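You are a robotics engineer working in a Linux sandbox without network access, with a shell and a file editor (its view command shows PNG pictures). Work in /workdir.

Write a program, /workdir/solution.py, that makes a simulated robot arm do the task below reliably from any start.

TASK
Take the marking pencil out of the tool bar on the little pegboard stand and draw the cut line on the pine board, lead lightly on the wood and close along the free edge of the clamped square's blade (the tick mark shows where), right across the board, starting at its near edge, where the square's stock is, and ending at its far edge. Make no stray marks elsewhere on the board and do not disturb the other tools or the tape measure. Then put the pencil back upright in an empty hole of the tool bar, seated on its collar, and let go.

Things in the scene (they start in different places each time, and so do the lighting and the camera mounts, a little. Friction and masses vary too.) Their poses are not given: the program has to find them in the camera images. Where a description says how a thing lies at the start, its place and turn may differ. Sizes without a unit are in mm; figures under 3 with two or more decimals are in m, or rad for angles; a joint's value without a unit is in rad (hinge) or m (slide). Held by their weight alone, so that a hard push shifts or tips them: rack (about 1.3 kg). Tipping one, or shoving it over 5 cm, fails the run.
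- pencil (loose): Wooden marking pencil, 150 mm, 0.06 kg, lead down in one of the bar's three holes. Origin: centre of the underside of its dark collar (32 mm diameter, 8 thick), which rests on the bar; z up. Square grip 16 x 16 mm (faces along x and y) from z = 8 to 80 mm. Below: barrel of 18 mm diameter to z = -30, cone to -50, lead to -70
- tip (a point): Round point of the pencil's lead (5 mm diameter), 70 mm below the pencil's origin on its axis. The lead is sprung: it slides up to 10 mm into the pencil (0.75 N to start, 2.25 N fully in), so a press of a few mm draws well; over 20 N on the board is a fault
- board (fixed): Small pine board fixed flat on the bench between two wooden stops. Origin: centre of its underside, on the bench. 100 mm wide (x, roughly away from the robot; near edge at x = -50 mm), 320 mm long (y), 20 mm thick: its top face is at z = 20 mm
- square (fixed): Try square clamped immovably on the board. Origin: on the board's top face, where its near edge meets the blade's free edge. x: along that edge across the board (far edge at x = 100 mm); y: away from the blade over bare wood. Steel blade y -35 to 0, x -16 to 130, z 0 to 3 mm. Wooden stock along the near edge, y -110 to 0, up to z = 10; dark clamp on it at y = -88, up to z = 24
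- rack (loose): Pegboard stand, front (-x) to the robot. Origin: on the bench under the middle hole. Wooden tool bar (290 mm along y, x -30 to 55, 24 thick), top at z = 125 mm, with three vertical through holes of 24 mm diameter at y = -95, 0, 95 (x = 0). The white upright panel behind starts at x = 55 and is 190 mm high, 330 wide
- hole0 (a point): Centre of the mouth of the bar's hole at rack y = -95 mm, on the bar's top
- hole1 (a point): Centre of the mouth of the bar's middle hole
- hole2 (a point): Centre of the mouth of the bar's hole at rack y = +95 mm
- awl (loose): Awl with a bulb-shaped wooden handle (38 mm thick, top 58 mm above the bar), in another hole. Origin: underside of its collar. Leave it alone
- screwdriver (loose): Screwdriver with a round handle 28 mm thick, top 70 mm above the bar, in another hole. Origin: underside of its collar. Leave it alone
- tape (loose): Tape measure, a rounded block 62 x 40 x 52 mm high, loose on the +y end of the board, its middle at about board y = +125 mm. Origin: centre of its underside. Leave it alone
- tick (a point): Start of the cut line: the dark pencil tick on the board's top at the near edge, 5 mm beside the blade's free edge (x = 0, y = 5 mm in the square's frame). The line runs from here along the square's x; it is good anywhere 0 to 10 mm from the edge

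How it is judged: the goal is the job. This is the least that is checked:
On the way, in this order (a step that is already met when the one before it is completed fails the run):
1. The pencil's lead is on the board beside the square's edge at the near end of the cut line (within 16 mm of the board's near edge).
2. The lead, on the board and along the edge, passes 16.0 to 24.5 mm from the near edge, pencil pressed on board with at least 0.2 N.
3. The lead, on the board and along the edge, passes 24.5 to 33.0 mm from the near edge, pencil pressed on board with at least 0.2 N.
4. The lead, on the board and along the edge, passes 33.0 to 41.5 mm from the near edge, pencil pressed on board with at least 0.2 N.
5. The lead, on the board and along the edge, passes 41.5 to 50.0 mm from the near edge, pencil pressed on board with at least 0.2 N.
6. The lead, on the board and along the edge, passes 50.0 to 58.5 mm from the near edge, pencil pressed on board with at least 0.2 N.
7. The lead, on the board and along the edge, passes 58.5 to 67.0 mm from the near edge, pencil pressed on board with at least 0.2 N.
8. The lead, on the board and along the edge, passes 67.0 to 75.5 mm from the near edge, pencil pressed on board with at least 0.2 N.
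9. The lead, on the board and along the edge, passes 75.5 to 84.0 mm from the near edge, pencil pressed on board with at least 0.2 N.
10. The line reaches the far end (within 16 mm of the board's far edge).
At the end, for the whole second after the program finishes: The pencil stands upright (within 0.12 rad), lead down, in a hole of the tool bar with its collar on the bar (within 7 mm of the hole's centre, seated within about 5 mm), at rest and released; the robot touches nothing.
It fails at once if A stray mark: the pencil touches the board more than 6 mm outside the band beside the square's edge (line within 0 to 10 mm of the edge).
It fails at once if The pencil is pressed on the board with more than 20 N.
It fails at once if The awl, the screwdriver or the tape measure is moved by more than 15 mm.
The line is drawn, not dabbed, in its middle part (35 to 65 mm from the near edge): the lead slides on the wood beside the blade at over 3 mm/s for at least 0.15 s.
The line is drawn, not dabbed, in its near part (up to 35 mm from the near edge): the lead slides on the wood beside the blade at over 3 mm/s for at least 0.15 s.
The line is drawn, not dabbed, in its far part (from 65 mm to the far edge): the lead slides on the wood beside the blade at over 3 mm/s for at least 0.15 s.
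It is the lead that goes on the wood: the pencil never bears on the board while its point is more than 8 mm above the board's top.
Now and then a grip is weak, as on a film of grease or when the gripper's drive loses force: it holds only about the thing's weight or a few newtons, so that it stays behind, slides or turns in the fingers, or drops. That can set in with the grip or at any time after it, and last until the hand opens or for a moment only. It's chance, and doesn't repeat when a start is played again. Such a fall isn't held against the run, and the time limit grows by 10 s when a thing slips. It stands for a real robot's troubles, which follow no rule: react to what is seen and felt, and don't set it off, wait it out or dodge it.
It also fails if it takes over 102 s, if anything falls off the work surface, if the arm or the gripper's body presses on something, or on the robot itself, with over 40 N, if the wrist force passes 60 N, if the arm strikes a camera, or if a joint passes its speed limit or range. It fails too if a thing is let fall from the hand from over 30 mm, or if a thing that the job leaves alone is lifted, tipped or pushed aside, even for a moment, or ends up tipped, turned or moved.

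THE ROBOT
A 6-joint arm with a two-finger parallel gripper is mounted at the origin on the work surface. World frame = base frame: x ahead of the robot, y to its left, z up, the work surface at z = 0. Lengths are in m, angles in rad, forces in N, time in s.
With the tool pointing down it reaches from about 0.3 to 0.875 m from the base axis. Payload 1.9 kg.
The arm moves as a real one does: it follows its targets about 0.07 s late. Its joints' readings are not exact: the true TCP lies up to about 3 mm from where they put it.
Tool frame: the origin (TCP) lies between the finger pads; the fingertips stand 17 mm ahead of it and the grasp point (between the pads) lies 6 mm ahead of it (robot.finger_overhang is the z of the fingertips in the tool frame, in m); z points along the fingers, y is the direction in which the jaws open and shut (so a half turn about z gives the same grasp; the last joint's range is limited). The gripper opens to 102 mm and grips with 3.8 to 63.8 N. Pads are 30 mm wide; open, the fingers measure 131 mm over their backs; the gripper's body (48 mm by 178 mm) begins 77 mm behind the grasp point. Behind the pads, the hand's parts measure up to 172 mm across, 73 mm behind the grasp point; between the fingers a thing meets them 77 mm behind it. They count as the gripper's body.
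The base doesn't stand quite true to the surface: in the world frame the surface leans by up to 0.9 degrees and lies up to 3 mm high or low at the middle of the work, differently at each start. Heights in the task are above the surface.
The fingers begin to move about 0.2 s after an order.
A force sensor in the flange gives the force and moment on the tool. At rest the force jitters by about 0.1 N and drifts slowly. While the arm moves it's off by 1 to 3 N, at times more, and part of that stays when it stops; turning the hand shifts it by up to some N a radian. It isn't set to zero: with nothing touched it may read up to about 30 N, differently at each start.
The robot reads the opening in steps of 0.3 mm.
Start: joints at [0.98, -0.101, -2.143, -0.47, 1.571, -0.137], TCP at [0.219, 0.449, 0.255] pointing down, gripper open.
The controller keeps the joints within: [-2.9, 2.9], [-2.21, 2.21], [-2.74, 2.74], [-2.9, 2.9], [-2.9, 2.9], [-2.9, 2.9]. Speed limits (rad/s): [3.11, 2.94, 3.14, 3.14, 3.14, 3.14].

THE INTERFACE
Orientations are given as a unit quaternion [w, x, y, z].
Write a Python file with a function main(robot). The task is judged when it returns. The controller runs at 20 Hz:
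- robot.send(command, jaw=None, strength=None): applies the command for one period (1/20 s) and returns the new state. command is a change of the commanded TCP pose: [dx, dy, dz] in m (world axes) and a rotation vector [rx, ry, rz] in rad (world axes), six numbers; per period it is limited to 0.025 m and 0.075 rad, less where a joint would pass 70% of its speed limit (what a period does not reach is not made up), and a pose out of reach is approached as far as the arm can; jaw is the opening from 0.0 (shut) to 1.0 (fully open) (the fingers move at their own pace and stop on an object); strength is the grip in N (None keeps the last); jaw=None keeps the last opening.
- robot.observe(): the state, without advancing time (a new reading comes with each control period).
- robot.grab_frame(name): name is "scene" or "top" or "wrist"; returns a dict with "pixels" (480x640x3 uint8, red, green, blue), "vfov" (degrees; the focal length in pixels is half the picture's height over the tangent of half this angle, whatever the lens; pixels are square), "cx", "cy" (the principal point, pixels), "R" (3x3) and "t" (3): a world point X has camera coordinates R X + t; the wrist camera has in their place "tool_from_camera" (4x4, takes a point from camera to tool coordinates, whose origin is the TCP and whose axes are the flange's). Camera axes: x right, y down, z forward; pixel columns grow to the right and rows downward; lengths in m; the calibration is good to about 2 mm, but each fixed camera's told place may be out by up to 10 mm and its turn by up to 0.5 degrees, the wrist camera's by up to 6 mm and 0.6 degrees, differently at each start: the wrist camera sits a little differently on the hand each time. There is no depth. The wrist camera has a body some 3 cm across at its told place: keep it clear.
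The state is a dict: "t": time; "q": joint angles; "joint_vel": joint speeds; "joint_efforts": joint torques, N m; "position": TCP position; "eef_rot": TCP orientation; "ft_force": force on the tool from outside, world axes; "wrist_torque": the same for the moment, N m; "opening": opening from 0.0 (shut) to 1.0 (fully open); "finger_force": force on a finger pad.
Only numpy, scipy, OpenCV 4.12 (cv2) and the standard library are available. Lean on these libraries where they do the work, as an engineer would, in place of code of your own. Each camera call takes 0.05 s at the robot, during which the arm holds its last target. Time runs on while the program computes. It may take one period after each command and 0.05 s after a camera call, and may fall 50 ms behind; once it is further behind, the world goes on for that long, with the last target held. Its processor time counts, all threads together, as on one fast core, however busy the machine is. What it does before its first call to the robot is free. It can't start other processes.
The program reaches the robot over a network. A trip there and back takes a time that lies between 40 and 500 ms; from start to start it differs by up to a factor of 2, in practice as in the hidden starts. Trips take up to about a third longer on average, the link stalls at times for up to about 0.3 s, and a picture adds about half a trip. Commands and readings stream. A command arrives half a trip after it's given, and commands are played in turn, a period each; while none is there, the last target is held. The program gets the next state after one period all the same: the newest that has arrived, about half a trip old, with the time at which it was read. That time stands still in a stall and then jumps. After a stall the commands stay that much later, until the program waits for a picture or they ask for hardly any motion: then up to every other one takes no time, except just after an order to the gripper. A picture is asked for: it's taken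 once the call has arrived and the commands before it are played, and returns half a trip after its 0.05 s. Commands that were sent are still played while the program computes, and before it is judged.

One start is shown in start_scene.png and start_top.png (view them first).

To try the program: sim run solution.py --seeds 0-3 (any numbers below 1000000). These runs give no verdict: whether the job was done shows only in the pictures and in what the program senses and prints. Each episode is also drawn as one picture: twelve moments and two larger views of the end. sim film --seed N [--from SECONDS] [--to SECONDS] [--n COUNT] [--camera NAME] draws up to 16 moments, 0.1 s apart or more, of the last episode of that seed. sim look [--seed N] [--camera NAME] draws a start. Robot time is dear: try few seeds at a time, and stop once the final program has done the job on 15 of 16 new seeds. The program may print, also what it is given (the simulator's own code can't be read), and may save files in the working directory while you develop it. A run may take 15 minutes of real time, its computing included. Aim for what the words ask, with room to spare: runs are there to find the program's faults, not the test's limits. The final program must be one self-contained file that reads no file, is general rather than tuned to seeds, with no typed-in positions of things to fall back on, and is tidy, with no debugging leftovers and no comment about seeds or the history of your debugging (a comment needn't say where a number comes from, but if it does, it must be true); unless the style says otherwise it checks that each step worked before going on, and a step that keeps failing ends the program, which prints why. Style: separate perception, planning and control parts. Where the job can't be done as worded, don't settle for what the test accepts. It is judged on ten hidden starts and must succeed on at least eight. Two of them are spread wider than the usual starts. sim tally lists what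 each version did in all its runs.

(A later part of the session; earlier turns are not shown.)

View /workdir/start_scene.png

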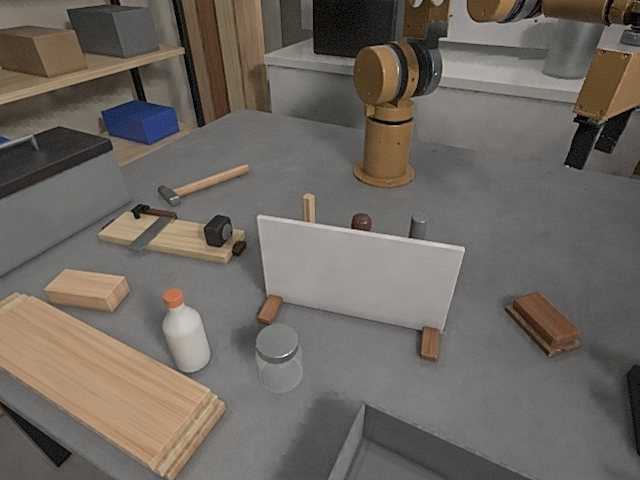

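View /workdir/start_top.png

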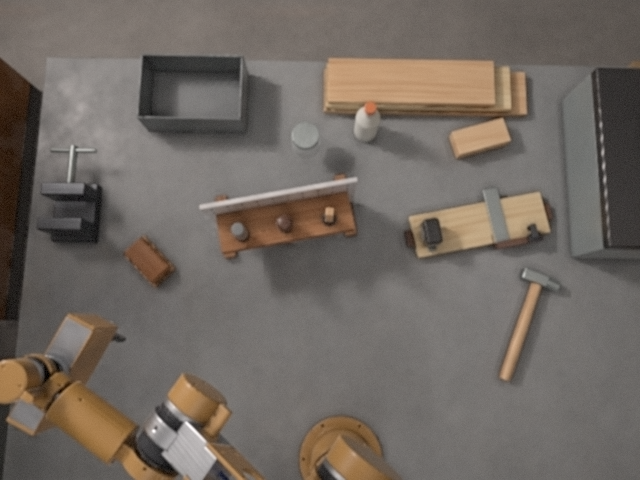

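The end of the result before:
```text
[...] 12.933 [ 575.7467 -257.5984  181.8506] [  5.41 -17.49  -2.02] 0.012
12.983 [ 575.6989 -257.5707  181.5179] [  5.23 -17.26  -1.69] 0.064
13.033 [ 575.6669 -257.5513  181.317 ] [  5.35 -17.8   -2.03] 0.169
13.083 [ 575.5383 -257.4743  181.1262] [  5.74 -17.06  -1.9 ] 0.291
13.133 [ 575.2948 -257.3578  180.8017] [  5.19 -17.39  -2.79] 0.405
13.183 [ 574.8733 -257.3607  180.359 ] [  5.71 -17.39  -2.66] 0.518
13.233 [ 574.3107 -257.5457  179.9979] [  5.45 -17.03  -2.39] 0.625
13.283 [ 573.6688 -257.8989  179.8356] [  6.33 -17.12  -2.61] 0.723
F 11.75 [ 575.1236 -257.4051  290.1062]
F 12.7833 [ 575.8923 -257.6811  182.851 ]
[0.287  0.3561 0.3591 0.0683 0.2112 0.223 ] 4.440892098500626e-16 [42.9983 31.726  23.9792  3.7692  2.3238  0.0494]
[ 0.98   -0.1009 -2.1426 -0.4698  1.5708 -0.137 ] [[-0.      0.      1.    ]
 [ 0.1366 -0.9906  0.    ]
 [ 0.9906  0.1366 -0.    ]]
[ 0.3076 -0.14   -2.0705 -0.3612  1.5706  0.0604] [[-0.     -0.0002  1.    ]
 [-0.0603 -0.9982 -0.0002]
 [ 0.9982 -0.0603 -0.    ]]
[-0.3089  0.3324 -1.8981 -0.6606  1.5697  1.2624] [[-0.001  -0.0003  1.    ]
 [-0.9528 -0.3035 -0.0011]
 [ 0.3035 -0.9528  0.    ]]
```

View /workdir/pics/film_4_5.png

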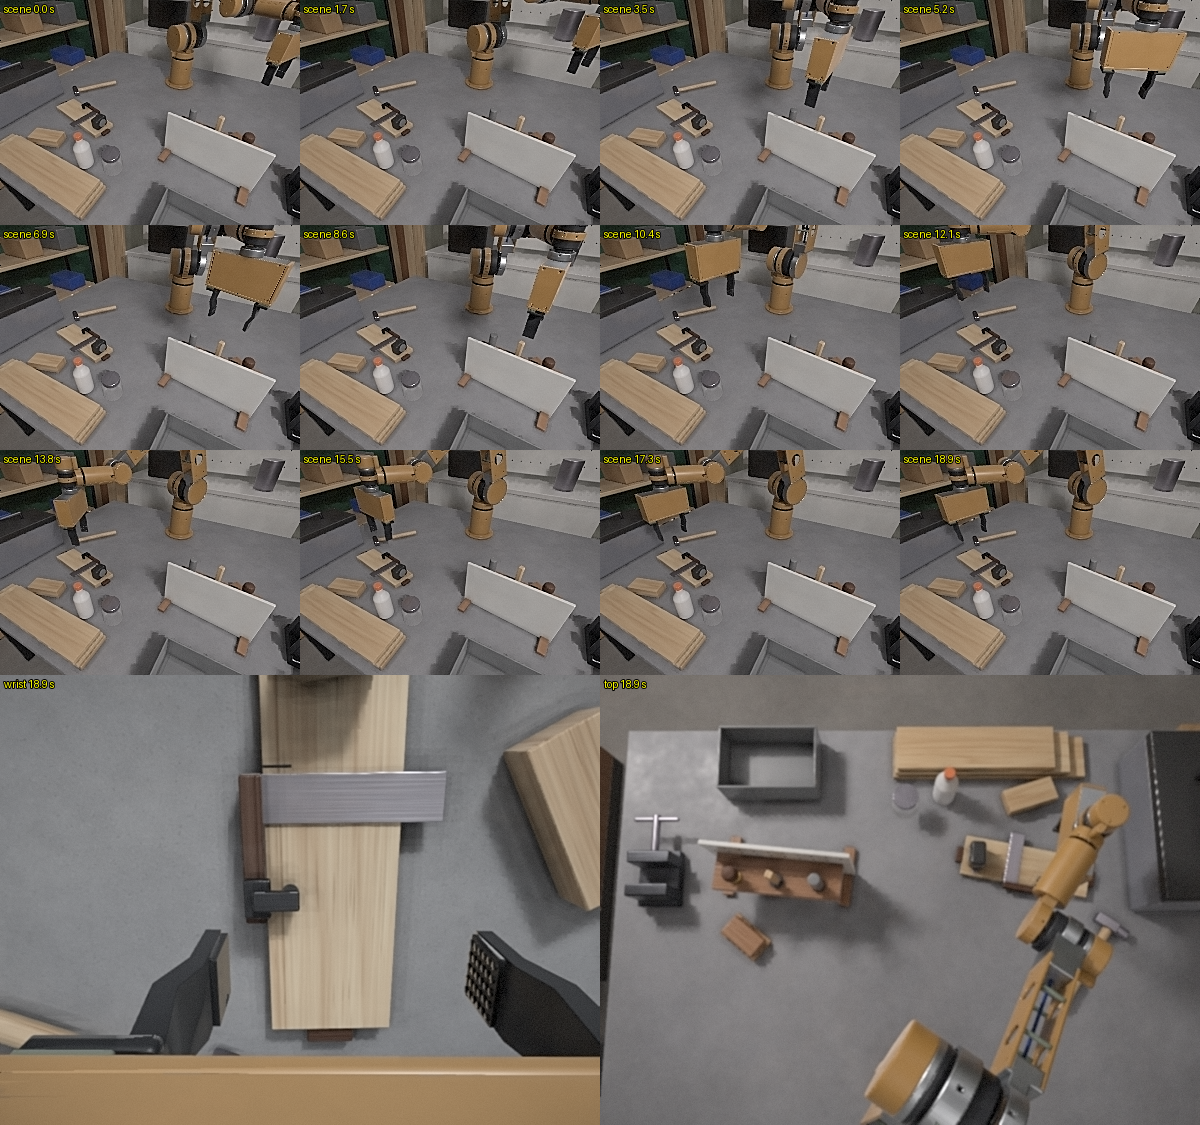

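```bash
cd /workdir; cat > p0.py <<'E'
import cv2
import numpy as np
from scipy.optimize import least_squares
from scipy.spatial.transform import Rotation

MM = 1e-3
BAR_TOP, BOARD_TOP = 125 * MM, 20 * MM
HOLE_YS = (-95 * MM, 0.0, 95 * MM)

def pose(position=(0, 0, 0), rotvec=(0, 0, 0)):
    T = np.eye(4)
    T[:3, :3] = cv2.Rodrigues(np.array(rotvec, float))[0]
    T[:3, 3] = position
    return T

def apply(T, points):
    return np.asarray(points) @ T[:3, :3].T + T[:3, 3]

def tool_pose(state):
    return pose(state["position"], Rotation.from_quat(state["eef_rot"], scalar_first=True).as_rotvec())

def box(x, y, z):
    return np.array([(a, b, c) for a in x for b in y for c in z], float) * MM

def rings(*sections, n=24):
    a = np.linspace(0, 2 * np.pi, n, endpoint=False)
    return np.vstack([np.c_[r * np.cos(a), r * np.sin(a), np.full(n, z)] for r, z in sections]) * MM

WARM = np.array([1.0, 0.0, -1.0])
LIGHT = np.array([1.0, 1.0, 1.0]) / 3
K1=[0.0]
class Picture:
    def __init__(self, frame, state):
        self.rgb = frame["pixels"].astype(np.float32)
        self.focal = self.rgb.shape[0] / 2 / np.tan(np.radians(frame["vfov"]) / 2)
        self.centre = np.array([frame["cx"], frame["cy"]])
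        self.tool = tool_pose(state)
        self.told = np.array(frame["tool_from_camera"])
    def project(self, T, points):
        p = apply(T, points)
        n=p[..., :2] / p[..., 2:]
        n=n*(1+K1[0]*(n*n).sum(-1,keepdims=True))
        return n * self.focal + self.centre
    def sample(self, uv):
        flat = uv.reshape(-1, uv.shape[-2], 2).astype(np.float32)
        return cv2.remap(self.rgb, flat, None, cv2.INTER_LINEAR, borderMode=cv2.BORDER_REPLICATE).reshape(*uv.shape[:-1], 3)

def outline(pic, T, corners, step):
    uv = pic.project(T, corners)
    hull = cv2.convexHull(uv.astype(np.float32), returnPoints=False).ravel()
    points, normals = [], []
    for i, j in zip(hull, np.roll(hull, -1)):
        d = uv[j] - uv[i]
        length = np.hypot(*d)
        n = max(1, int(length / step))
        points.append(corners[i] + np.outer((np.arange(n) + 0.5) / n, corners[j] - corners[i]))
        normals.append(np.tile([d[1] / length, -d[0] / length], (n, 1)))
    return np.vstack(points), np.vstack(normals)

def measure(pic,T,P,N,w,reach):
    uv=pic.project(T,P); s=np.arange(-reach-1.5,reach+1.6,0.5)
    tang=N[:,::-1]*[-1,1]
    prof=sum(pic.sample((uv+k*tang)[:,None]+s[:,None]*N[:,None]) for k in (-1,0,1))/3
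    prof=np.einsum('nsc,nc->ns',prof,w)
    g=prof[:,:-4]-prof[:,4:]; s=s[2:-2]
    k=g[:,1:-1].argmax(1)+1; r=np.arange(len(k))
    a,b,c=g[r,k-1],g[r,k],g[r,k+1]
    ok=(b>8)&(b>=a)&(b>=c)
    off=s[k]+0.25*(a-c)/np.minimum(a-2*b+c,-1e-6)
    return ok,uv+off[:,None]*N
def inside(pic,T,corners,uv,margin):
    h=cv2.convexHull(pic.project(T,corners).astype(np.float32))
    return np.array([cv2.pointPolygonTest(h,(float(u),float(v)),True)>-margin for u,v in uv],bool)
def edges(kind,pic,T):
    parts=[]
    if kind=='rack':
        P,N=outline(pic,T,box((-30,55),(-145,145),(101,125)),6)
        k=(P[:,0]<0.045); parts.append((P[k],N[k],WARM))
        P,N=outline(pic,T,box((55,55.01),(-165,165),(125,190)),6)
        k=(P[:,2]>0.189)&(abs(P[:,1])<0.14)&(np.linalg.inv(T)[0,3]>0.055); parts.append((P[k],N[k],-WARM))
    else:
        P,N=outline(pic,T,box((0,100),(-90,70),(-20,0)),5)
        k=(abs(P[:,1]+0.01)<0.079)&((P[:,1]>0.01)|((P[:,1]<-0.04)&(P[:,0]>0.05))); parts.append((P[k],N[k],WARM))
        P,N=outline(pic,T,box((-16,130),(-35,0),(0,3)),5)
        k=(P[:,0]>0.006)&(P[:,0]<0.096); parts.append((P[k],N[k],-WARM))
    P=np.vstack([p[0] for p in parts]);N=np.vstack([p[1] for p in parts]);w=np.vstack([np.tile(p[2],(len(p[0]),1)) for p in parts])
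    uv=pic.project(T,P); k=(uv[:,0]>8)&(uv[:,0]<632)&(uv[:,1]>8)&(uv[:,1]<395)&((uv[:,1]<265)|(abs(uv[:,0]-375)<115))
    return P[k],N[k],w[k]
if __name__=='__main__':
  import pickle,glob
  np.set_printoptions(suppress=True,linewidth=170,precision=2)
  for fi,fn in enumerate(sorted(glob.glob('data/g_*'))):
    r,b,fr,log=pickle.load(open(fn,'rb'))
    pics=[(f[0],Picture(f[2],f[3])) for f in fr[3:]]
    base={'rack':pose([r[1],r[2],0],[0,0,r[3]]),'board':pose([b[1],b[2],0.02],[0,0,b[3]])@pose([-0.05,[-0.035,0.045][fi],0])}
    for usek in (0,1):
      x=np.zeros(19); sig=np.r_[[.004]*3,[.006]*3,[.02,.02,.004,.01,.01,.1]*2,1e-6 if not usek else 0.1]
      def TT(x,kind,pic):
        o=x[6:12] if kind=='rack' else x[12:18]; K1[0]=x[18]
        return np.linalg.inv(pic.tool@pic.told@pose(x[:3],x[3:6]))@base[kind]@pose(o[:3],o[3:])
      for reach in (25,15,8,4,3,3):
        M=[]
        for kind,pic in pics:
            T=TT(x,kind,pic); P,N,w=edges(kind,pic,T); ok,uv=measure(pic,T,P,N,w,reach); M.append((kind,pic,P[ok],N[ok],uv[ok]))
        def res(x): return [((pic.project(TT(x,kind,pic),P)-uv)*N).sum(1) for kind,pic,P,N,uv in M]
        x=least_squares(lambda x:np.concatenate(res(x)+[x/sig]),x,loss='cauchy',f_scale=reach/5,x_scale=sig).x
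      print(x[:6]*1e3,x[6:12]*1e3,x[12:18]*1e3,x[18]); print([ (len(a),np.median(abs(a)).round(2).item(),np.median(a).round(2).item()) for a in res(x)])
    ims=[]
    for (kind,pic,P,N,uv),e in zip(M,res(x)):
        im=pic.rgb[...,::-1].astype(np.uint8).copy()
        for u,n,d in zip(uv,N,e): cv2.line(im,tuple(np.int32(u)),tuple(np.int32(u-n*d*15)),(0,0,255)); cv2.circle(im,tuple(np.int32(u)),1,(0,255,0))
        ims.append(im)
    ims.pop(3); cv2.imwrite(f'm{fi+1}.png',np.vstack([np.hstack(ims[:3]),np.hstack(ims[3:])]))
E
python3 p0.py
```

View /workdir/m1.png

```text
[-0.44 -0.76  2.62  3.03  0.07  0.19] [-2.04 10.17  2.48  6.2  11.9  20.21] [ -3.77   5.24   0.26   7.55  18.   -13.24] -2.2455543062080527e-11
[(74, 0.14, 0.03), (178, 0.14, -0.02), (74, 0.14, 0.05), (81, 0.18, -0.16), (106, 0.17, -0.13), (103, 0.19, 0.05), (99, 0.15, 0.02)]
[-0.42 -0.76  2.62  3.02  0.02  0.19] [-2.04 10.18  2.56  6.44 11.97 20.21] [ -3.77   5.24   0.27   7.4   17.49 -13.23] -0.0014364144667254619
[(74, 0.13, 0.04), (178, 0.14, -0.02), (74, 0.15, 0.04), (81, 0.19, -0.15), (106, 0.18, -0.13), (103, 0.17, 0.04), (99, 0.16, 0.03)]
[ 0.36  4.38 -0.69 -0.17 -3.93 -0.62] [-5.75 11.37  0.01 10.12  2.21  2.18] [ 2.92  6.28 -7.34 26.24 -1.11 13.97] -7.117347170332437e-11
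[(72, 0.25, 0.12), (173, 0.2, -0.02), (79, 0.19, 0.02), (73, 0.18, -0.1), (95, 0.23, 0.06), (102, 0.13, 0.01), (98, 0.19, -0.1)]
[ 0.38  4.3  -0.5  -0.41 -3.98 -0.6 ] [-5.68 11.29  0.14  8.87  1.82  2.3 ] [ 2.92  6.28 -7.33 27.12 -1.7  13.76] -0.006017625816675027
[(72, 0.21, 0.11), (172, 0.18, -0.02), (79, 0.2, 0.03), (73, 0.17, -0.09), (95, 0.24, 0.07), (102, 0.12, 0.02), (98, 0.19, -0.1)]
```

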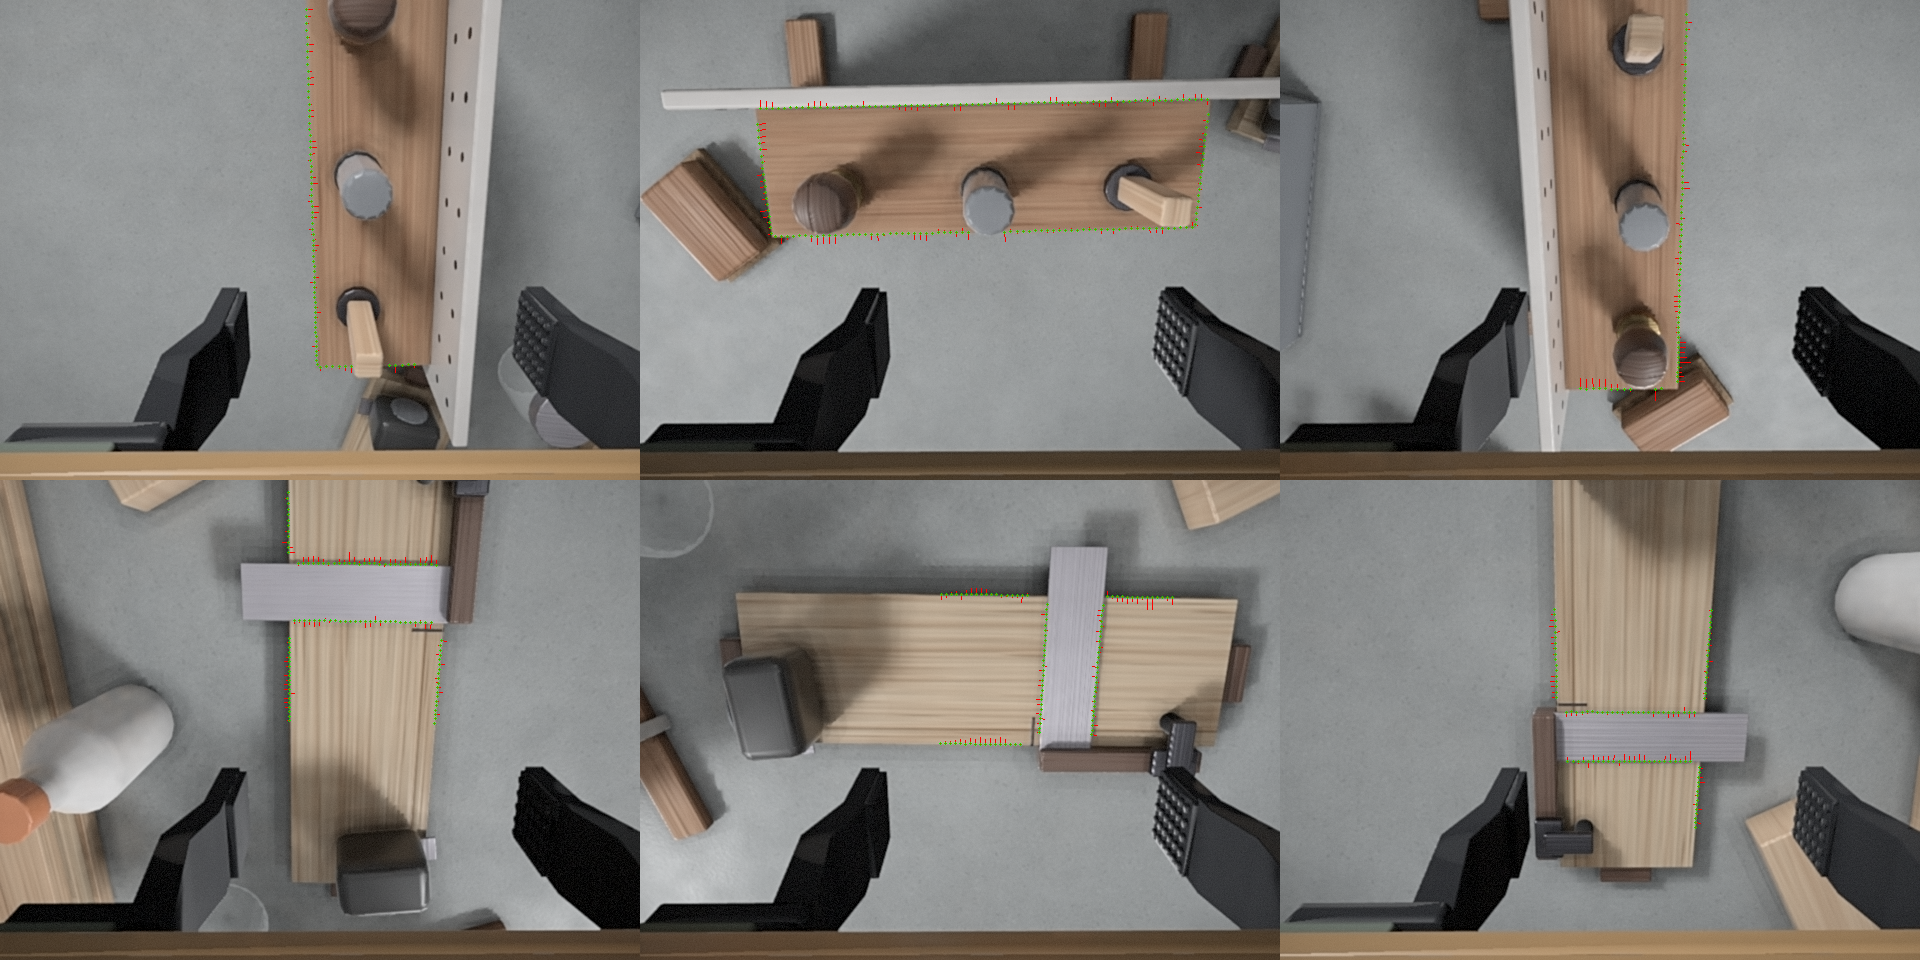

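```bash
cd /workdir; cat > head.py <<'E'
"""Take the marking pencil from its stand, rule the cut line along the square, put it back.

Three parts: perception (camera pictures to poses), control (smooth, force-guarded motion)
and planning (the steps of the job, with their checks and recoveries).
Poses are 4x4 matrices; lengths are in m unless they go through MM, box() or rings().
"""
from collections import namedtuple

import cv2
import numpy as np
from scipy.optimize import least_squares
from scipy.spatial.transform import Rotation

MM = 1e-3
UP = np.array([0.0, 0.0, 1.0])


class Failure(Exception):
    """A step that cannot be completed; the message says why."""


# ---------------------------------------------------------------- geometry

def pose(position=(0, 0, 0), rotvec=(0, 0, 0)):
    T = np.eye(4)
    T[:3, :3] = cv2.Rodrigues(np.array(rotvec, float))[0]
    T[:3, 3] = position
    return T


def inverse(T):
    return np.linalg.inv(T)


def apply(T, points):
    return np.asarray(points) @ T[:3, :3].T + T[:3, 3]


def shifted(T, offset):
    return pose(offset) @ T


def rotvec_of(T):
    return Rotation.from_matrix(T[:3, :3]).as_rotvec()


def yaw_of(T):
    return np.arctan2(T[1, 0], T[0, 0])


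def wrap(angle):
    return (angle + np.pi) % (2 * np.pi) - np.pi


def hand_down(position, yaw):
    """Tool pose with the fingers pointing down and the camera's side (tool x) towards yaw."""
    return pose(position, (0, 0, yaw)) @ pose(rotvec=(np.pi, 0, 0))


def tool_pose(state):
    return pose(state["position"], Rotation.from_quat(state["eef_rot"], scalar_first=True).as_rotvec())


def box(x, y, z):
    """Corners of a box whose extents are given in mm."""
    return np.array([(a, b, c) for a in x for b in y for c in z], float) * MM


def rings(*sections, n=24):
    """Points on circles about the z axis, each given as (radius, z) in mm."""
    a = np.linspace(0, 2 * np.pi, n, endpoint=False)
    return np.vstack([np.c_[r * np.cos(a), r * np.sin(a), np.full(n, z)] for r, z in sections]) * MM


# Sizes from the task description, each in its thing's own frame.
BAR_TOP, BOARD_TOP, BOARD_WIDTH = 125 * MM, 20 * MM, 100 * MM
HOLES = np.array([(0, y, 125) for y in (-95, 0, 95)]) * MM
TIP = np.array([0, 0, -70]) * MM
GRIP = box((-8, 8), (-8, 8), (8, 80))
COLLAR = rings((16, 0), (16, 8))
GRASP_POINT = 6 * MM
JAW_SPAN = 102 * MM


# ---------------------------------------------------------------- perception

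WARM = np.array([1.0, 0.0, -1.0])    # colour weights that tell wood from grey
LIGHT = np.full(3, 1 / 3)

# Silhouette samples: points on a thing, their outward normals in the picture, and colour
# weights under which the inside is brighter than the outside.
Edges = namedtuple("Edges", "points normals weights")


class Picture:
    """A camera frame; a wrist frame also keeps the state of the hand that took it."""

    def __init__(self, frame, state):
        self.rgb = frame["pixels"].astype(np.float32)
        self.focal = self.rgb.shape[0] / 2 / np.tan(np.radians(frame["vfov"]) / 2)
        self.centre = np.array([frame["cx"], frame["cy"]])
        self.tool = tool_pose(state)
        self.gap = state["opening"] * JAW_SPAN
        if "tool_from_camera" in frame:
            self.told_mount = np.array(frame["tool_from_camera"])
        else:
            self.from_world = np.vstack([np.c_[frame["R"], frame["t"]], [0, 0, 0, 1]])

    def project(self, camera_from_thing, points):
        p = apply(camera_from_thing, points)
        return p[..., :2] / p[..., 2:] * self.focal + self.centre

    def sample(self, uv):
        flat = uv.reshape(-1, uv.shape[-2], 2).astype(np.float32)
        colours = cv2.remap(self.rgb, flat, None, cv2.INTER_LINEAR, borderMode=cv2.BORDER_REPLICATE)
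        return colours.reshape(*uv.shape[:-1], 3)

    def silhouette(self, T, corners, margin=0):
        """Mask of a convex solid, grown by margin pixels."""
        mask = np.zeros(self.rgb.shape[:2], np.uint8)
        hull = cv2.convexHull(np.int32(np.round(self.project(T, corners))))
        cv2.fillConvexPoly(mask, hull, 1)
        if margin:
            cv2.polylines(mask, [hull], True, int(margin > 0), 2 * abs(margin))
        return mask > 0


def within(mask, uv):
    """Which pixel positions fall on a mask; those outside the picture do not."""
    u, v = np.round(uv[..., 0]).astype(int), np.round(uv[..., 1]).astype(int)
    uc, vc = np.clip(u, 0, mask.shape[1] - 1), np.clip(v, 0, mask.shape[0] - 1)
    return mask[vc, uc] & (u == uc) & (v == vc)


def outline(picture, T, corners, weights, step=4):
    """Edges along the silhouette of a convex solid, about step pixels apart."""
    uv = picture.project(T, corners)
    start = cv2.convexHull(uv.astype(np.float32), returnPoints=False).ravel()
    end = np.roll(start, -1)
    along = uv[end] - uv[start]
    length = np.hypot(*along.T)
    walked = np.cumsum(length)
    at = np.arange(step / 2, walked[-1], step)
    side = np.searchsorted(walked, at)
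    back = ((walked[side] - at) / length[side])[:, None]
    points = corners[start[side]] * back + corners[end[side]] * (1 - back)
    normals = along[side, ::-1] * [1, -1] / length[side, None]
    return Edges(points, normals, np.tile(weights, (len(at), 1)))


def select(edges, keep):
    return Edges(*(field[keep] for field in edges))


def join(*parts):
    return Edges(*(np.vstack(fields) for fields in zip(*parts)))


def bar_edges(picture, T):
    bar = outline(picture, T, box((-30, 55), (-145, 145), (101, 125)), WARM, 6)
    panel = outline(picture, T, box((55, 56), (-165, 165), (125, 190)), -WARM, 6)
    x, y, z = panel.points.T / MM
    hides_bar = (z > 189) & (abs(y) < 135) & (x < 55.5) & (inverse(T)[0, 3] > 60 * MM)
    return join(select(bar, bar.points[:, 0] < 40 * MM), select(panel, hides_bar))


def square_edges(picture, T):
    board = outline(picture, T, box((0, 100), (-90, 70), (-20, 0)), WARM)
    x, y, _ = board.points.T / MM
    free = ((y > 10) & (y < 69)) | ((y > -89) & (y < -40) & (x > 50))
    blade = outline(picture, T, box((-16, 130), (-35, 0), (0, 3)), -WARM)
    return join(select(board, free), select(blade, abs(blade.points[:, 0] - 51 * MM) < 45 * MM))


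def standing_pencil_edges(picture, T):
    collar = outline(picture, T, COLLAR, -LIGHT, 3)
    grip = outline(picture, T, GRIP, LIGHT, 2)
    hidden = within(picture.silhouette(T, GRIP, 2), picture.project(T, collar.points))
    on_collar = within(picture.silhouette(T, COLLAR, -2), picture.project(T, grip.points))
    return join(select(collar, ~hidden), select(grip, on_collar))


def find_edges(picture, T, edges, reach):
    """Look for each edge up to reach pixels either side; gives those found and their pixels."""
    uv = picture.project(T, edges.points)
    steps = np.arange(-reach - 1.5, reach + 1.6, 0.5)
    tangents = edges.normals[:, ::-1] * [-1, 1]
    colours = sum(picture.sample((uv + k * tangents)[:, None] + steps[:, None] * edges.normals[:, None])
                  for k in (-1, 0, 1)) / 3
    profile = np.einsum("nsc,nc->ns", colours, edges.weights)
    drop = profile[:, :-4] - profile[:, 4:]
    best = drop[:, 1:-1].argmax(1) + 1
    before, peak, after = (drop[np.arange(len(best)), best + k] for k in (-1, 0, 1))
    offset = steps[best + 2] + 0.25 * (before - after) / np.minimum(before - 2 * peak + after, -1e-6)
    found = (peak > 8) & (peak >= before) & (peak >= after)
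    return select(edges, found), (uv + offset[:, None] * edges.normals)[found]


def misfit(picture, T, edges, pixels):
    return ((picture.project(T, edges.points) - pixels) * edges.normals).sum(1)


def contrast(picture, uv, edges):
    """Mean capped contrast (0 to 1) across edges laid at uv, which may have leading axes."""
    step = picture.sample(uv - 1.5 * edges.normals) - picture.sample(uv + 1.5 * edges.normals)
    return np.clip((step * edges.weights).sum(-1) / 30, -1, 1).mean(-1)


def best_shift(picture, T, edges, radius, step):
    """Slide a thing across the picture to where its edges fit best; gives score and new pose."""
    grid = np.arange(-radius, radius + 0.1, step)
    shifts = np.dstack(np.meshgrid(grid, grid)).reshape(-1, 2)
    scores = contrast(picture, picture.project(T, edges.points) + shifts[:, None], edges)
    depth = apply(T, edges.points)[:, 2].mean()
    return scores.max(), shifted(T, np.r_[shifts[scores.argmax()] * depth / picture.focal, 0])


def pine_and_red(rgb, grey):
    """How much each colour looks like pale pine, like the red-brown bar, like the white panel."""
    r, g, b = np.moveaxis(rgb / grey, -1, 0)
    total = r + g + b + 0.15
    red, yellow, light = (r - g) / total, (g - b) / total, total / 3
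    ramp = lambda value, full: np.clip(value / full, 0, 1).astype(np.float32)
    return (ramp(yellow, 0.05) * ramp(light - 0.6, 0.3) * ramp(1.8 * yellow - red, 0.03),
            ramp(red - 0.7 * yellow, 0.06) * ramp(red, 0.08),
            ramp(light - 1.1, 0.3) * ramp(0.12 - red - yellow, 0.12))


class Overview:
    """Rough poses of the rack and the square, by template matching in the top picture."""

    CELL = 5 * MM

    def __init__(self, picture):
        self.picture = picture
        self.grey = np.median(picture.rgb[::4, ::4].reshape(-1, 3), axis=0)
        self.xs, self.ys = np.arange(0.15, 0.95, self.CELL), np.arange(-0.75, 0.75, self.CELL)

    def colours(self, points):
        return pine_and_red(self.picture.sample(self.picture.project(self.picture.from_world, points)), self.grey)

    def plane(self, z):
        x, y = np.meshgrid(self.xs, self.ys, indexing="ij")
        return self.colours(np.dstack([x, y, np.full_like(x, z)]))

    def match(self, layers):
        """Best pose of a template: per map, weighted rectangles (x0, x1, y0, y1 in mm, weight)."""
        grid = np.arange(-40, 41) * self.CELL / MM
        x, y = np.meshgrid(grid, grid, indexing="ij")
        best = (-np.inf, None)
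        for yaw in np.radians(np.arange(-63, 64, 3)):
            u, v = x * np.cos(yaw) + y * np.sin(yaw), y * np.cos(yaw) - x * np.sin(yaw)
            score = 0
            for image, rectangles in layers:
                kernel = np.zeros(x.shape, np.float32)
                for x0, x1, y0, y1, weight in rectangles:
                    inside = (u > x0) & (u < x1) & (v > y0) & (v < y1)
                    kernel[inside] += weight / inside.sum()
                score = score + cv2.filter2D(image, -1, kernel, borderType=cv2.BORDER_CONSTANT)
            i, j = np.unravel_index(score.argmax(), score.shape)
            if score[i, j] > best[0]:
                best = (score[i, j], pose((self.xs[i], self.ys[j], 0), (0, 0, yaw)))
        return best

    def rack(self):
        _, red, white = self.plane(BAR_TOP)
        score, rack = self.match([
            (red, [(-30, 50, -145, 145, 1), (-60, -36, -145, 145, -0.4),
                   (-30, 50, 150, 175, -0.2), (-30, 50, -175, -150, -0.2)]),
            (white, [(55, 85, -165, 165, 0.4)])])
        if score < 0.35:
            raise Failure("the rack is not to be seen in the top picture")
        return rack

    def square(self):
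        pine, _, _ = self.plane(BOARD_TOP)
        score, board = self.match([
            (pine, [(-50, 50, -160, 160, 1), (-75, -54, -160, 160, -0.5), (54, 75, -160, 160, -0.5),
                    (-50, 50, 164, 190, -0.3), (-50, 50, -190, -164, -0.3), (-20, 20, 110, 140, -0.2)])])
        if score < 0.2:
            raise Failure("the board is not to be seen in the top picture")
        # The blade is the 35 mm gap in the pine with pine on both sides.
        ys = np.arange(-160, 100)
        x, y = np.meshgrid(np.arange(-10, 41, 5), ys)
        profile = self.colours(apply(board, np.dstack([x * MM, y * MM, np.full(x.shape, BOARD_TOP)])))[0].mean(1)
        gap = np.correlate(profile, np.r_[np.full(15, 1 / 30), np.full(35, -1 / 35), np.full(15, 1 / 30)])
        return board @ pose((-BOARD_WIDTH / 2, ys[gap.argmax() + 50] * MM, BOARD_TOP))


class Survey:
    """Poses of the things and the wrist camera's true mount, fitted jointly to wrist pictures."""

    MODELS = {"rack": bar_edges, "square": square_edges, "pencil": standing_pencil_edges}
    SPREAD = {"mount": [0.004] * 3 + [0.006] * 3,
              "rack": [0.02, 0.02, 0.006, 0.008, 0.008, 0.1],
              "square": [0.02, 0.02, 0.006, 0.008, 0.008, 0.1],
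              "pencil": [0.01, 0.01, 0.0005, 0.008, 0.008, 0.2]}

    def __init__(self):
        self.guess = {"mount": np.eye(4)}
        self.correction = {"mount": np.zeros(6)}
        self.sightings = {}

    def __getitem__(self, name):
        return self.guess[name] @ pose(self.correction[name][:3], self.correction[name][3:])

    def expect(self, name, T):
        """Start afresh on a thing, from a rough pose."""
        self.guess[name], self.correction[name] = T, np.zeros(6)
        self.sightings = {key: seen for key, seen in self.sightings.items() if key[0] != name}

    def camera_from_tool(self, picture):
        return inverse(picture.told_mount @ self["mount"])

    def camera_from_world(self, picture):
        return self.camera_from_tool(picture) @ inverse(picture.tool)

    def clear_of_hand(self, picture):
        """Mask of the pixels that the fingers and the gripper's body leave free."""
        T, half = self.camera_from_tool(picture), picture.gap / MM / 2
        hand = picture.silhouette(T, box((0, 26), (-90, 90), (-90, -71)), 8)
        for side in (-1, 1):
            hand |= picture.silhouette(T, np.vstack([box((-15, 15), (side * half, side * (half + 12)), (17,)),
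                                                     box((-18, 18), (side * half, side * (half + 36)), (-30, -71))]), 6)
        return ~hand

    def align(self, name, picture, yaws, radius, step):
        """Correct a thing's rough pose by an exhaustive search in one picture."""
        camera, start = self.camera_from_world(picture), self[name]
        clear, results = self.clear_of_hand(picture), []
        for yaw in yaws:
            T = camera @ start @ pose(rotvec=(0, 0, yaw))
            edges = self.MODELS[name](picture, T)
            edges = select(edges, within(clear, picture.project(T, edges.points)))
            results.append(best_shift(picture, T, edges, radius, step))
        found = inverse(camera) @ max(results, key=lambda result: result[0])[1]
        ray = found[:3, 3] - inverse(camera)[:3, 3]
        self.expect(name, shifted(found, ray * (start[2, 3] - found[2, 3]) / ray[2]))

    def add(self, name, picture, hidden=None, reaches=(8, 4, 2)):
        """Fit one more picture of a thing; gives the share of its edges that agree with the fit."""
        clear = self.clear_of_hand(picture)
        if hidden is not None:
            clear &= ~hidden
        for reach in reaches:
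            T = self.camera_from_world(picture) @ self[name]
            edges = self.MODELS[name](picture, T)
            edges = select(edges, within(clear, picture.project(T, edges.points)))
            if len(edges.points) < 15:
                return 0.0
            seen = self.sightings[name, picture] = find_edges(picture, T, edges, reach)
            self.solve(("mount", name), reach / 4)
        errors = misfit(picture, self.camera_from_world(picture) @ self[name], *seen)
        return (abs(errors) < 1).sum() / len(edges.points)

    def solve(self, names, scale):
        spread = np.concatenate([self.SPREAD[name] for name in names])

        def residuals(x):
            self.correction.update(zip(names, (x * spread).reshape(-1, 6)))
            poses = {name: self[name] for name in self.guess}
            errors = np.concatenate([
                misfit(picture, inverse(picture.tool @ picture.told_mount @ poses["mount"]) @ poses[name], *seen)
                for (name, picture), seen in self.sightings.items()])
            return np.r_[scale * np.sign(errors) * np.sqrt(np.log1p((errors / scale) ** 2)), x]

        start = np.concatenate([self.correction[name] for name in names]) / spread
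        residuals(least_squares(residuals, start, method="lm", ftol=1e-3).x)


def rank_holes(picture, camera_from_rack):
    """The holes, the one most like holding the pencil's pale grip first."""
    heights = np.arange(60, 80, 2)[:, None] * MM * UP
    _, g, b = np.median(picture.sample(picture.project(camera_from_rack, HOLES[:, None] + heights)), axis=1).T
    return np.argsort(-g * np.clip((g - b) / (g + b), 0, 0.08))


# ---------------------------------------------------------------- control

class Arm:
    """Streams smooth straight moves to the robot and keeps track of the commanded pose."""

    PERIOD = 0.05

    def __init__(self, robot):
        self.robot = robot
        self.state = robot.observe()
        self.target = tool_pose(self.state)

    def step(self, T, **grip):
        command = np.r_[T[:3, 3] - self.target[:3, 3], rotvec_of(T @ inverse(self.target))]
        self.target = T
        self.state = self.robot.send(command, **grip)

    def wait(self, seconds):
        """Hold still; gives the mean force on the tool meanwhile."""
        forces = []
        for _ in range(round(seconds / self.PERIOD)):
            self.step(self.target)
            forces.append(self.state["ft_force"])
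        return np.mean(forces, axis=0)

    def settle(self, tolerance=0.6 * MM, timeout=1.5):
        """Wait until the arm rests at its target."""
        for _ in range(round(timeout / self.PERIOD)):
            self.step(self.target)
            error = np.linalg.norm(self.state["position"] - self.target[:3, 3])
            if error < tolerance and abs(self.state["joint_vel"]).max() < 0.012:
                return

    def move(self, goal, speed=0.35, accel=0.8, guard=None):
        """Go straight to goal; False if the force changed by more than guard N on the way."""
        start, force = self.target, self.state["ft_force"]
        shift, turn = goal[:3, 3] - start[:3, 3], rotvec_of(goal @ inverse(start))
        length, angle = np.linalg.norm(shift), np.linalg.norm(turn)
        cruise = max(length / speed, angle / 1.35, 0.1)
        ramp = max(np.pi / 2 * length / cruise / accel, angle / cruise / 3, 0.1)
        if ramp > cruise:
            ramp = cruise = np.sqrt(ramp * cruise)
        pulse = np.sin(np.linspace(0, np.pi, int(np.ceil(ramp / self.PERIOD)) + 2)[1:-1])
        pace = np.convolve(np.ones(int(np.ceil(cruise / self.PERIOD))), pulse)
        for s in np.cumsum(pace) / pace.sum():
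            T = pose(rotvec=s * turn) @ start
            T[:3, 3] = start[:3, 3] + s * shift
            self.step(T)
            if guard and np.linalg.norm(self.state["ft_force"] - force) > guard:
                return False
        return True

    def jaws(self, gap, strength=None):
        self.step(self.target, jaw=gap / JAW_SPAN, strength=strength)

    def await_jaws(self):
        """Wait until the fingers have stopped; gives the gap between them."""
        self.wait(0.5)
        openings = []
        while len(openings) < 50 and not (len(openings) > 4 and np.ptp(openings[-5:]) < 0.004):
            self.step(self.target)
            openings.append(self.state["opening"])
        return openings[-1] * JAW_SPAN

    def picture(self, camera="wrist"):
        frame = self.robot.grab_frame(camera)
        self.state = self.robot.observe()
        return Picture(frame, self.state)
E
cat > rec.py <<'E'

# ---- development recorder
import pickle as _pk, time as _tm
class _Rec:
    def __init__(s,r): s.r=r; s.frames=[]; s.log=[]; s.finger_overhang=r.finger_overhang
    def observe(s): return s.r.observe()
    def send(s,c,**k):
        st=s.r.send(c,**k); s.log.append((np.array(c),k,st)); return st
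    def grab_frame(s,n):
        f=s.r.grab_frame(n); s.frames.append((n,f,s.r.observe())); return f
_main=main
def main(robot):
    r=_Rec(robot)
    try: _main(r)
    finally:
        fn='data/r_%d.pkl'%(_tm.time_ns()//1000%10**11); _pk.dump((r.frames,r.log),open(fn,'wb')); print('saved',fn)
E
cat > t1.py <<'E'
exec(open('head.py').read())
import pickle,glob,time
np.set_printoptions(suppress=True,linewidth=170,precision=1)
for fi,fn in enumerate(sorted(glob.glob('data/g_*'))):
    r,b,fr,log=pickle.load(open(fn,'rb'))
    P=[Picture(f[2],f[3]) for f in fr]
    t=time.process_time(); o=Overview(P[0]); S=Survey(); S.expect('rack',o.rack()); S.expect('square',o.square()); print(time.process_time()-t)
    S.align('rack',P[4],np.radians([-2,0,2]),28,2)
    for i in (4,3): print(S.add('rack',P[i]),S['rack'][:3,3]*1e3,S.correction['mount']*1e3,time.process_time()-t)
    h=rank_holes(P[4],S.camera_from_world(P[4])@S['rack']);print(h)
    S.expect('pencil',S['rack']@pose(HOLES[h[0]])); S.align('pencil',P[4],np.radians(np.arange(-45,45,6)),6,1)
    for i in (4,3,5): print(S.add('pencil',P[i],reaches=(3,2)),(inverse(S['rack'])@S['pencil'])[:3,3]*1e3,np.degrees(yaw_of(S['pencil'])),time.process_time()-t)
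    S.align('square',P[7],np.radians([-2,0,2]),28,2)
    for i in (7,8,9): print(S.add('square',P[i]),S['square'][:3,3]*1e3,rotvec_of(S['square'])*1e3,S.correction['mount']*1e3,time.process_time()-t)
E
OMP_NUM_THREADS=1 python3 t1.py
```

```text
0.28275760699999997
0.9528301886792453 [474.3 230.6   3.6] [ 0.1 -0.4  1.5  2.7  0.4  0.1] 0.341301701
0.9367088607594937 [474.2 231.5   3.6] [-1.2 -0.5  1.5  3.2  2.3  0.8] 0.35544358200000004
[0 2 1]
0.7625 [ -0.  -95.9 124.9] 8.840042340671483 0.39010925900000004
0.8611111111111112 [  0.  -95.9 124.8] 11.82163011793846 0.406232041
0.782051282051282 [  0.  -96.  124.6] 12.403950417270549 0.427131037
1.0 [ 546.6 -173.1   21.8] [ -0.3  -0.5 -66.3] [-0.7 -0.   1.3  4.5  0.9  0.6] 0.477312316
0.9922480620155039 [ 546.6 -173.    20.8] [  2.1   6.4 -65.6] [-0.7  0.1  1.5  4.9  1.   0.5] 0.504722157
1.0 [ 546.7 -172.9   20.8] [  5.9   8.8 -65.2] [-0.8 -0.2  1.6  3.9  1.2  0.5] 0.53484855
0.28304589699999994
0.8848167539267016 [521.6 315.4  -1.5] [ 0.   0.2 -0.6  1.2  0.8  0.3] 0.30857866599999995
0.9090909090909091 [516.9 317.4  -1.4] [-1.5  3.8  0.5 -1.2  0.6  0.6] 0.32624398999999993
[1 2 0]
0.9027777777777778 [ -0.2  -0.1 124.9] -20.76248083945392 0.3521884999999999
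0.6521739130434783 [ -0.   -0.4 125. ] -21.467646795520302 0.3684499419999999
0.6811594202898551 [  0.2  -0.3 125. ] -21.759108569561633 0.386660476
1.0 [ 534.7 -222.4   13. ] [   0.1    1.1 -197.8] [-0.6  4.4  0.3  0.9 -1.6 -0.1] 0.43049427900000004
1.0 [ 534.7 -222.1   12.3] [   6.4    3.2 -196.2] [-0.5  4.3  0.3  0.3 -1.8  0. ] 0.45798277
1.0 [ 534.6 -222.    11.9] [   9.1    0.2 -196.7] [-0.4  4.   0.4 -0.7 -1.9  0.2] 0.48774843300000004
```

```bash
cd /workdir; cat > probe3_tail.py <<'E'
def main(robot):
    np.set_printoptions(suppress=True,linewidth=170,precision=2)
    arm=Arm(robot); o=Overview(arm.picture('top')); S=Survey(); S.expect('rack',o.rack()); S.expect('square',o.square())
    def look(T):
        arm.move(T); arm.settle(2*MM); return arm.picture()
    def over(p,z,yaw,ahead): return hand_down([p[0]-ahead*np.cos(yaw),p[1]-ahead*np.sin(yaw),z],yaw)
    ry=yaw_of(S['rack']); c=S['rack'][:3,3]
    a=look(over(c,0.28,ry+1.4,0.0)); b=look(over(c,0.28,ry,0.02))
    S.align('rack',b,np.radians([-2,0,2]),28,2); print(S.add('rack',b),S.add('rack',a))
    h=rank_holes(b,S.camera_from_world(b)@S['rack'])[0]
    S.expect('pencil',S['rack']@pose(HOLES[h])); p=S['pencil'][:3,3]
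    t=look(shifted(over(p,0.25,ry,0.085),hand_down([0,0,0],ry)[:3,1]*0.02))
    S.align('pencil',t,np.radians(np.arange(-45,45,5)),6,1); print(S.add('pencil',t,reaches=(3,2)),S.add('pencil',b,reaches=(3,2)))
    yaw=yaw_of(S['pencil']); arm.jaws(0.036,40)
    g=look(hand_down(p+[0,0,0.11],yaw)); print(S.add('pencil',g,reaches=(3,2)), np.degrees(yaw-ry), S.correction['mount']*1e3)
    G=hand_down(apply(S['pencil'],[0,0,0.046]),yaw_of(S['pencil']))
    arm.move(G,0.1,0.3); arm.settle(); arm.picture(); print('F',arm.wait(0.4)); arm.jaws(0,40); print(arm.await_jaws(),arm.state['finger_force'],arm.wait(0.4)); pic=arm.picture()
    held=inverse(pic.tool)@S['pencil']; print(held*1e3)
    arm.move(shifted(G,[0,0,0.015]),0.08,0.3); arm.settle(); arm.picture(); print('F',arm.wait(0.4))
    arm.move(shifted(G,[0,0,0.095]),0.1,0.4); arm.settle(); arm.picture()
    look(shifted(arm.target,-0.1*S['rack'][:3,0]))
    sy=yaw_of(S['square']); 
    def tipat(x,y,z,yaw=sy-np.pi/2):
        T=hand_down([0,0,0],yaw); return shifted(T,apply(S['square'],[x,y,z])-apply(T@held,TIP))
    a=look(tipat(0.03,0.0,0.1,sy-0.5))
    b=look(tipat(0.05,0.005,0.04))
    S.align('square',b,np.radians([-2,0,2]),36,2); print(S.add('square',b),S.add('square',a),S['square'][:3,3]*1e3,S.correction['mount']*1e3)
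    b=look(tipat(0.004,0.005,0.012)); print(S.add('square',b),S['square'][:3,3]*1e3,S.correction['mount']*1e3)
    arm.move(tipat(0.004,0.005,0.004),0.02,0.2); arm.settle(); arm.picture();print('F',arm.wait(0.5))
    arm.move(tipat(0.004,0.005,-0.004),0.004,0.2); arm.settle(); arm.picture(); print('F',arm.wait(0.5))
    for x in (0.035,0.065,0.096):
        arm.move(tipat(x,0.005,-0.004),0.02,0.2); arm.settle(); arm.picture(); print('F',arm.wait(0.3))
    arm.move(tipat(0.096,0.005,0.004),0.01,0.2); arm.settle(); arm.picture(); print('F',arm.wait(0.3))
    look(tipat(0.05,0.03,0.06))
    look(hand_down([0.38,0.0,0.25],0.0)); arm.jaws(0.1); arm.wait(2.5); arm.picture(); arm.picture('top'); arm.picture('scene')
    pickle.dump((S.guess,S.correction,held),open('data/S_%d.pkl'%(_tm.time_ns()//1000%10**11),'wb'))
import pickle
E
cat head.py probe3_tail.py rec.py > probe3.py; sim run probe3.py --seeds 7
```

```text
seed 7: ran (52.23 s, 0.51 s of it while the program computed)
  peaks (forces smoothed over 0.04 s; joint_speed as a share of its limit): {'wrist_N': 6.71, 'joint_speed': 0.43}
  printed:
    0.8585858585858586 1.0
    0.7777777777777778 0.27848101265822783
    0.5054945054945055 20.733251160589138 [ 1.17 -0.61  0.92  2.99  2.46  0.44]
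    F [  2.2  -12.54   1.45]
    0.015798195370733622 39.995500445365906 [  2.25 -12.38   1.29]
    [[ 999.92   -0.11   12.26   -0.85]
     [  -0.19 -999.98    6.41    0.06]
     [  12.26   -6.42 -999.9    46.83]
     [   0.      0.      0.   1000.  ]]
    F [  2.28 -11.29   0.34]
    1.0 1.0 [ 551.78 -272.05   16.95] [ 1.17 -0.13  0.75  4.76  2.55  0.45]
    0.9140625 [ 551.81 -271.81   17.59] [ 1.18 -0.28  0.78  4.21  2.43  0.78]
    F [ -2.02 -12.74   1.52]
    F [ -1.92 -13.32   1.98]
    F [ -2.53 -12.69   2.09]
    F [ -3.29 -13.19   1.16]
    F [ -3.04 -13.31   1.33]
    F [ -3.07 -13.02  -0.46]
    saved data/r_13400418148.pkl
seed 7 drawn, picture: /workdir/pics/film_5_7.png
1 run
```

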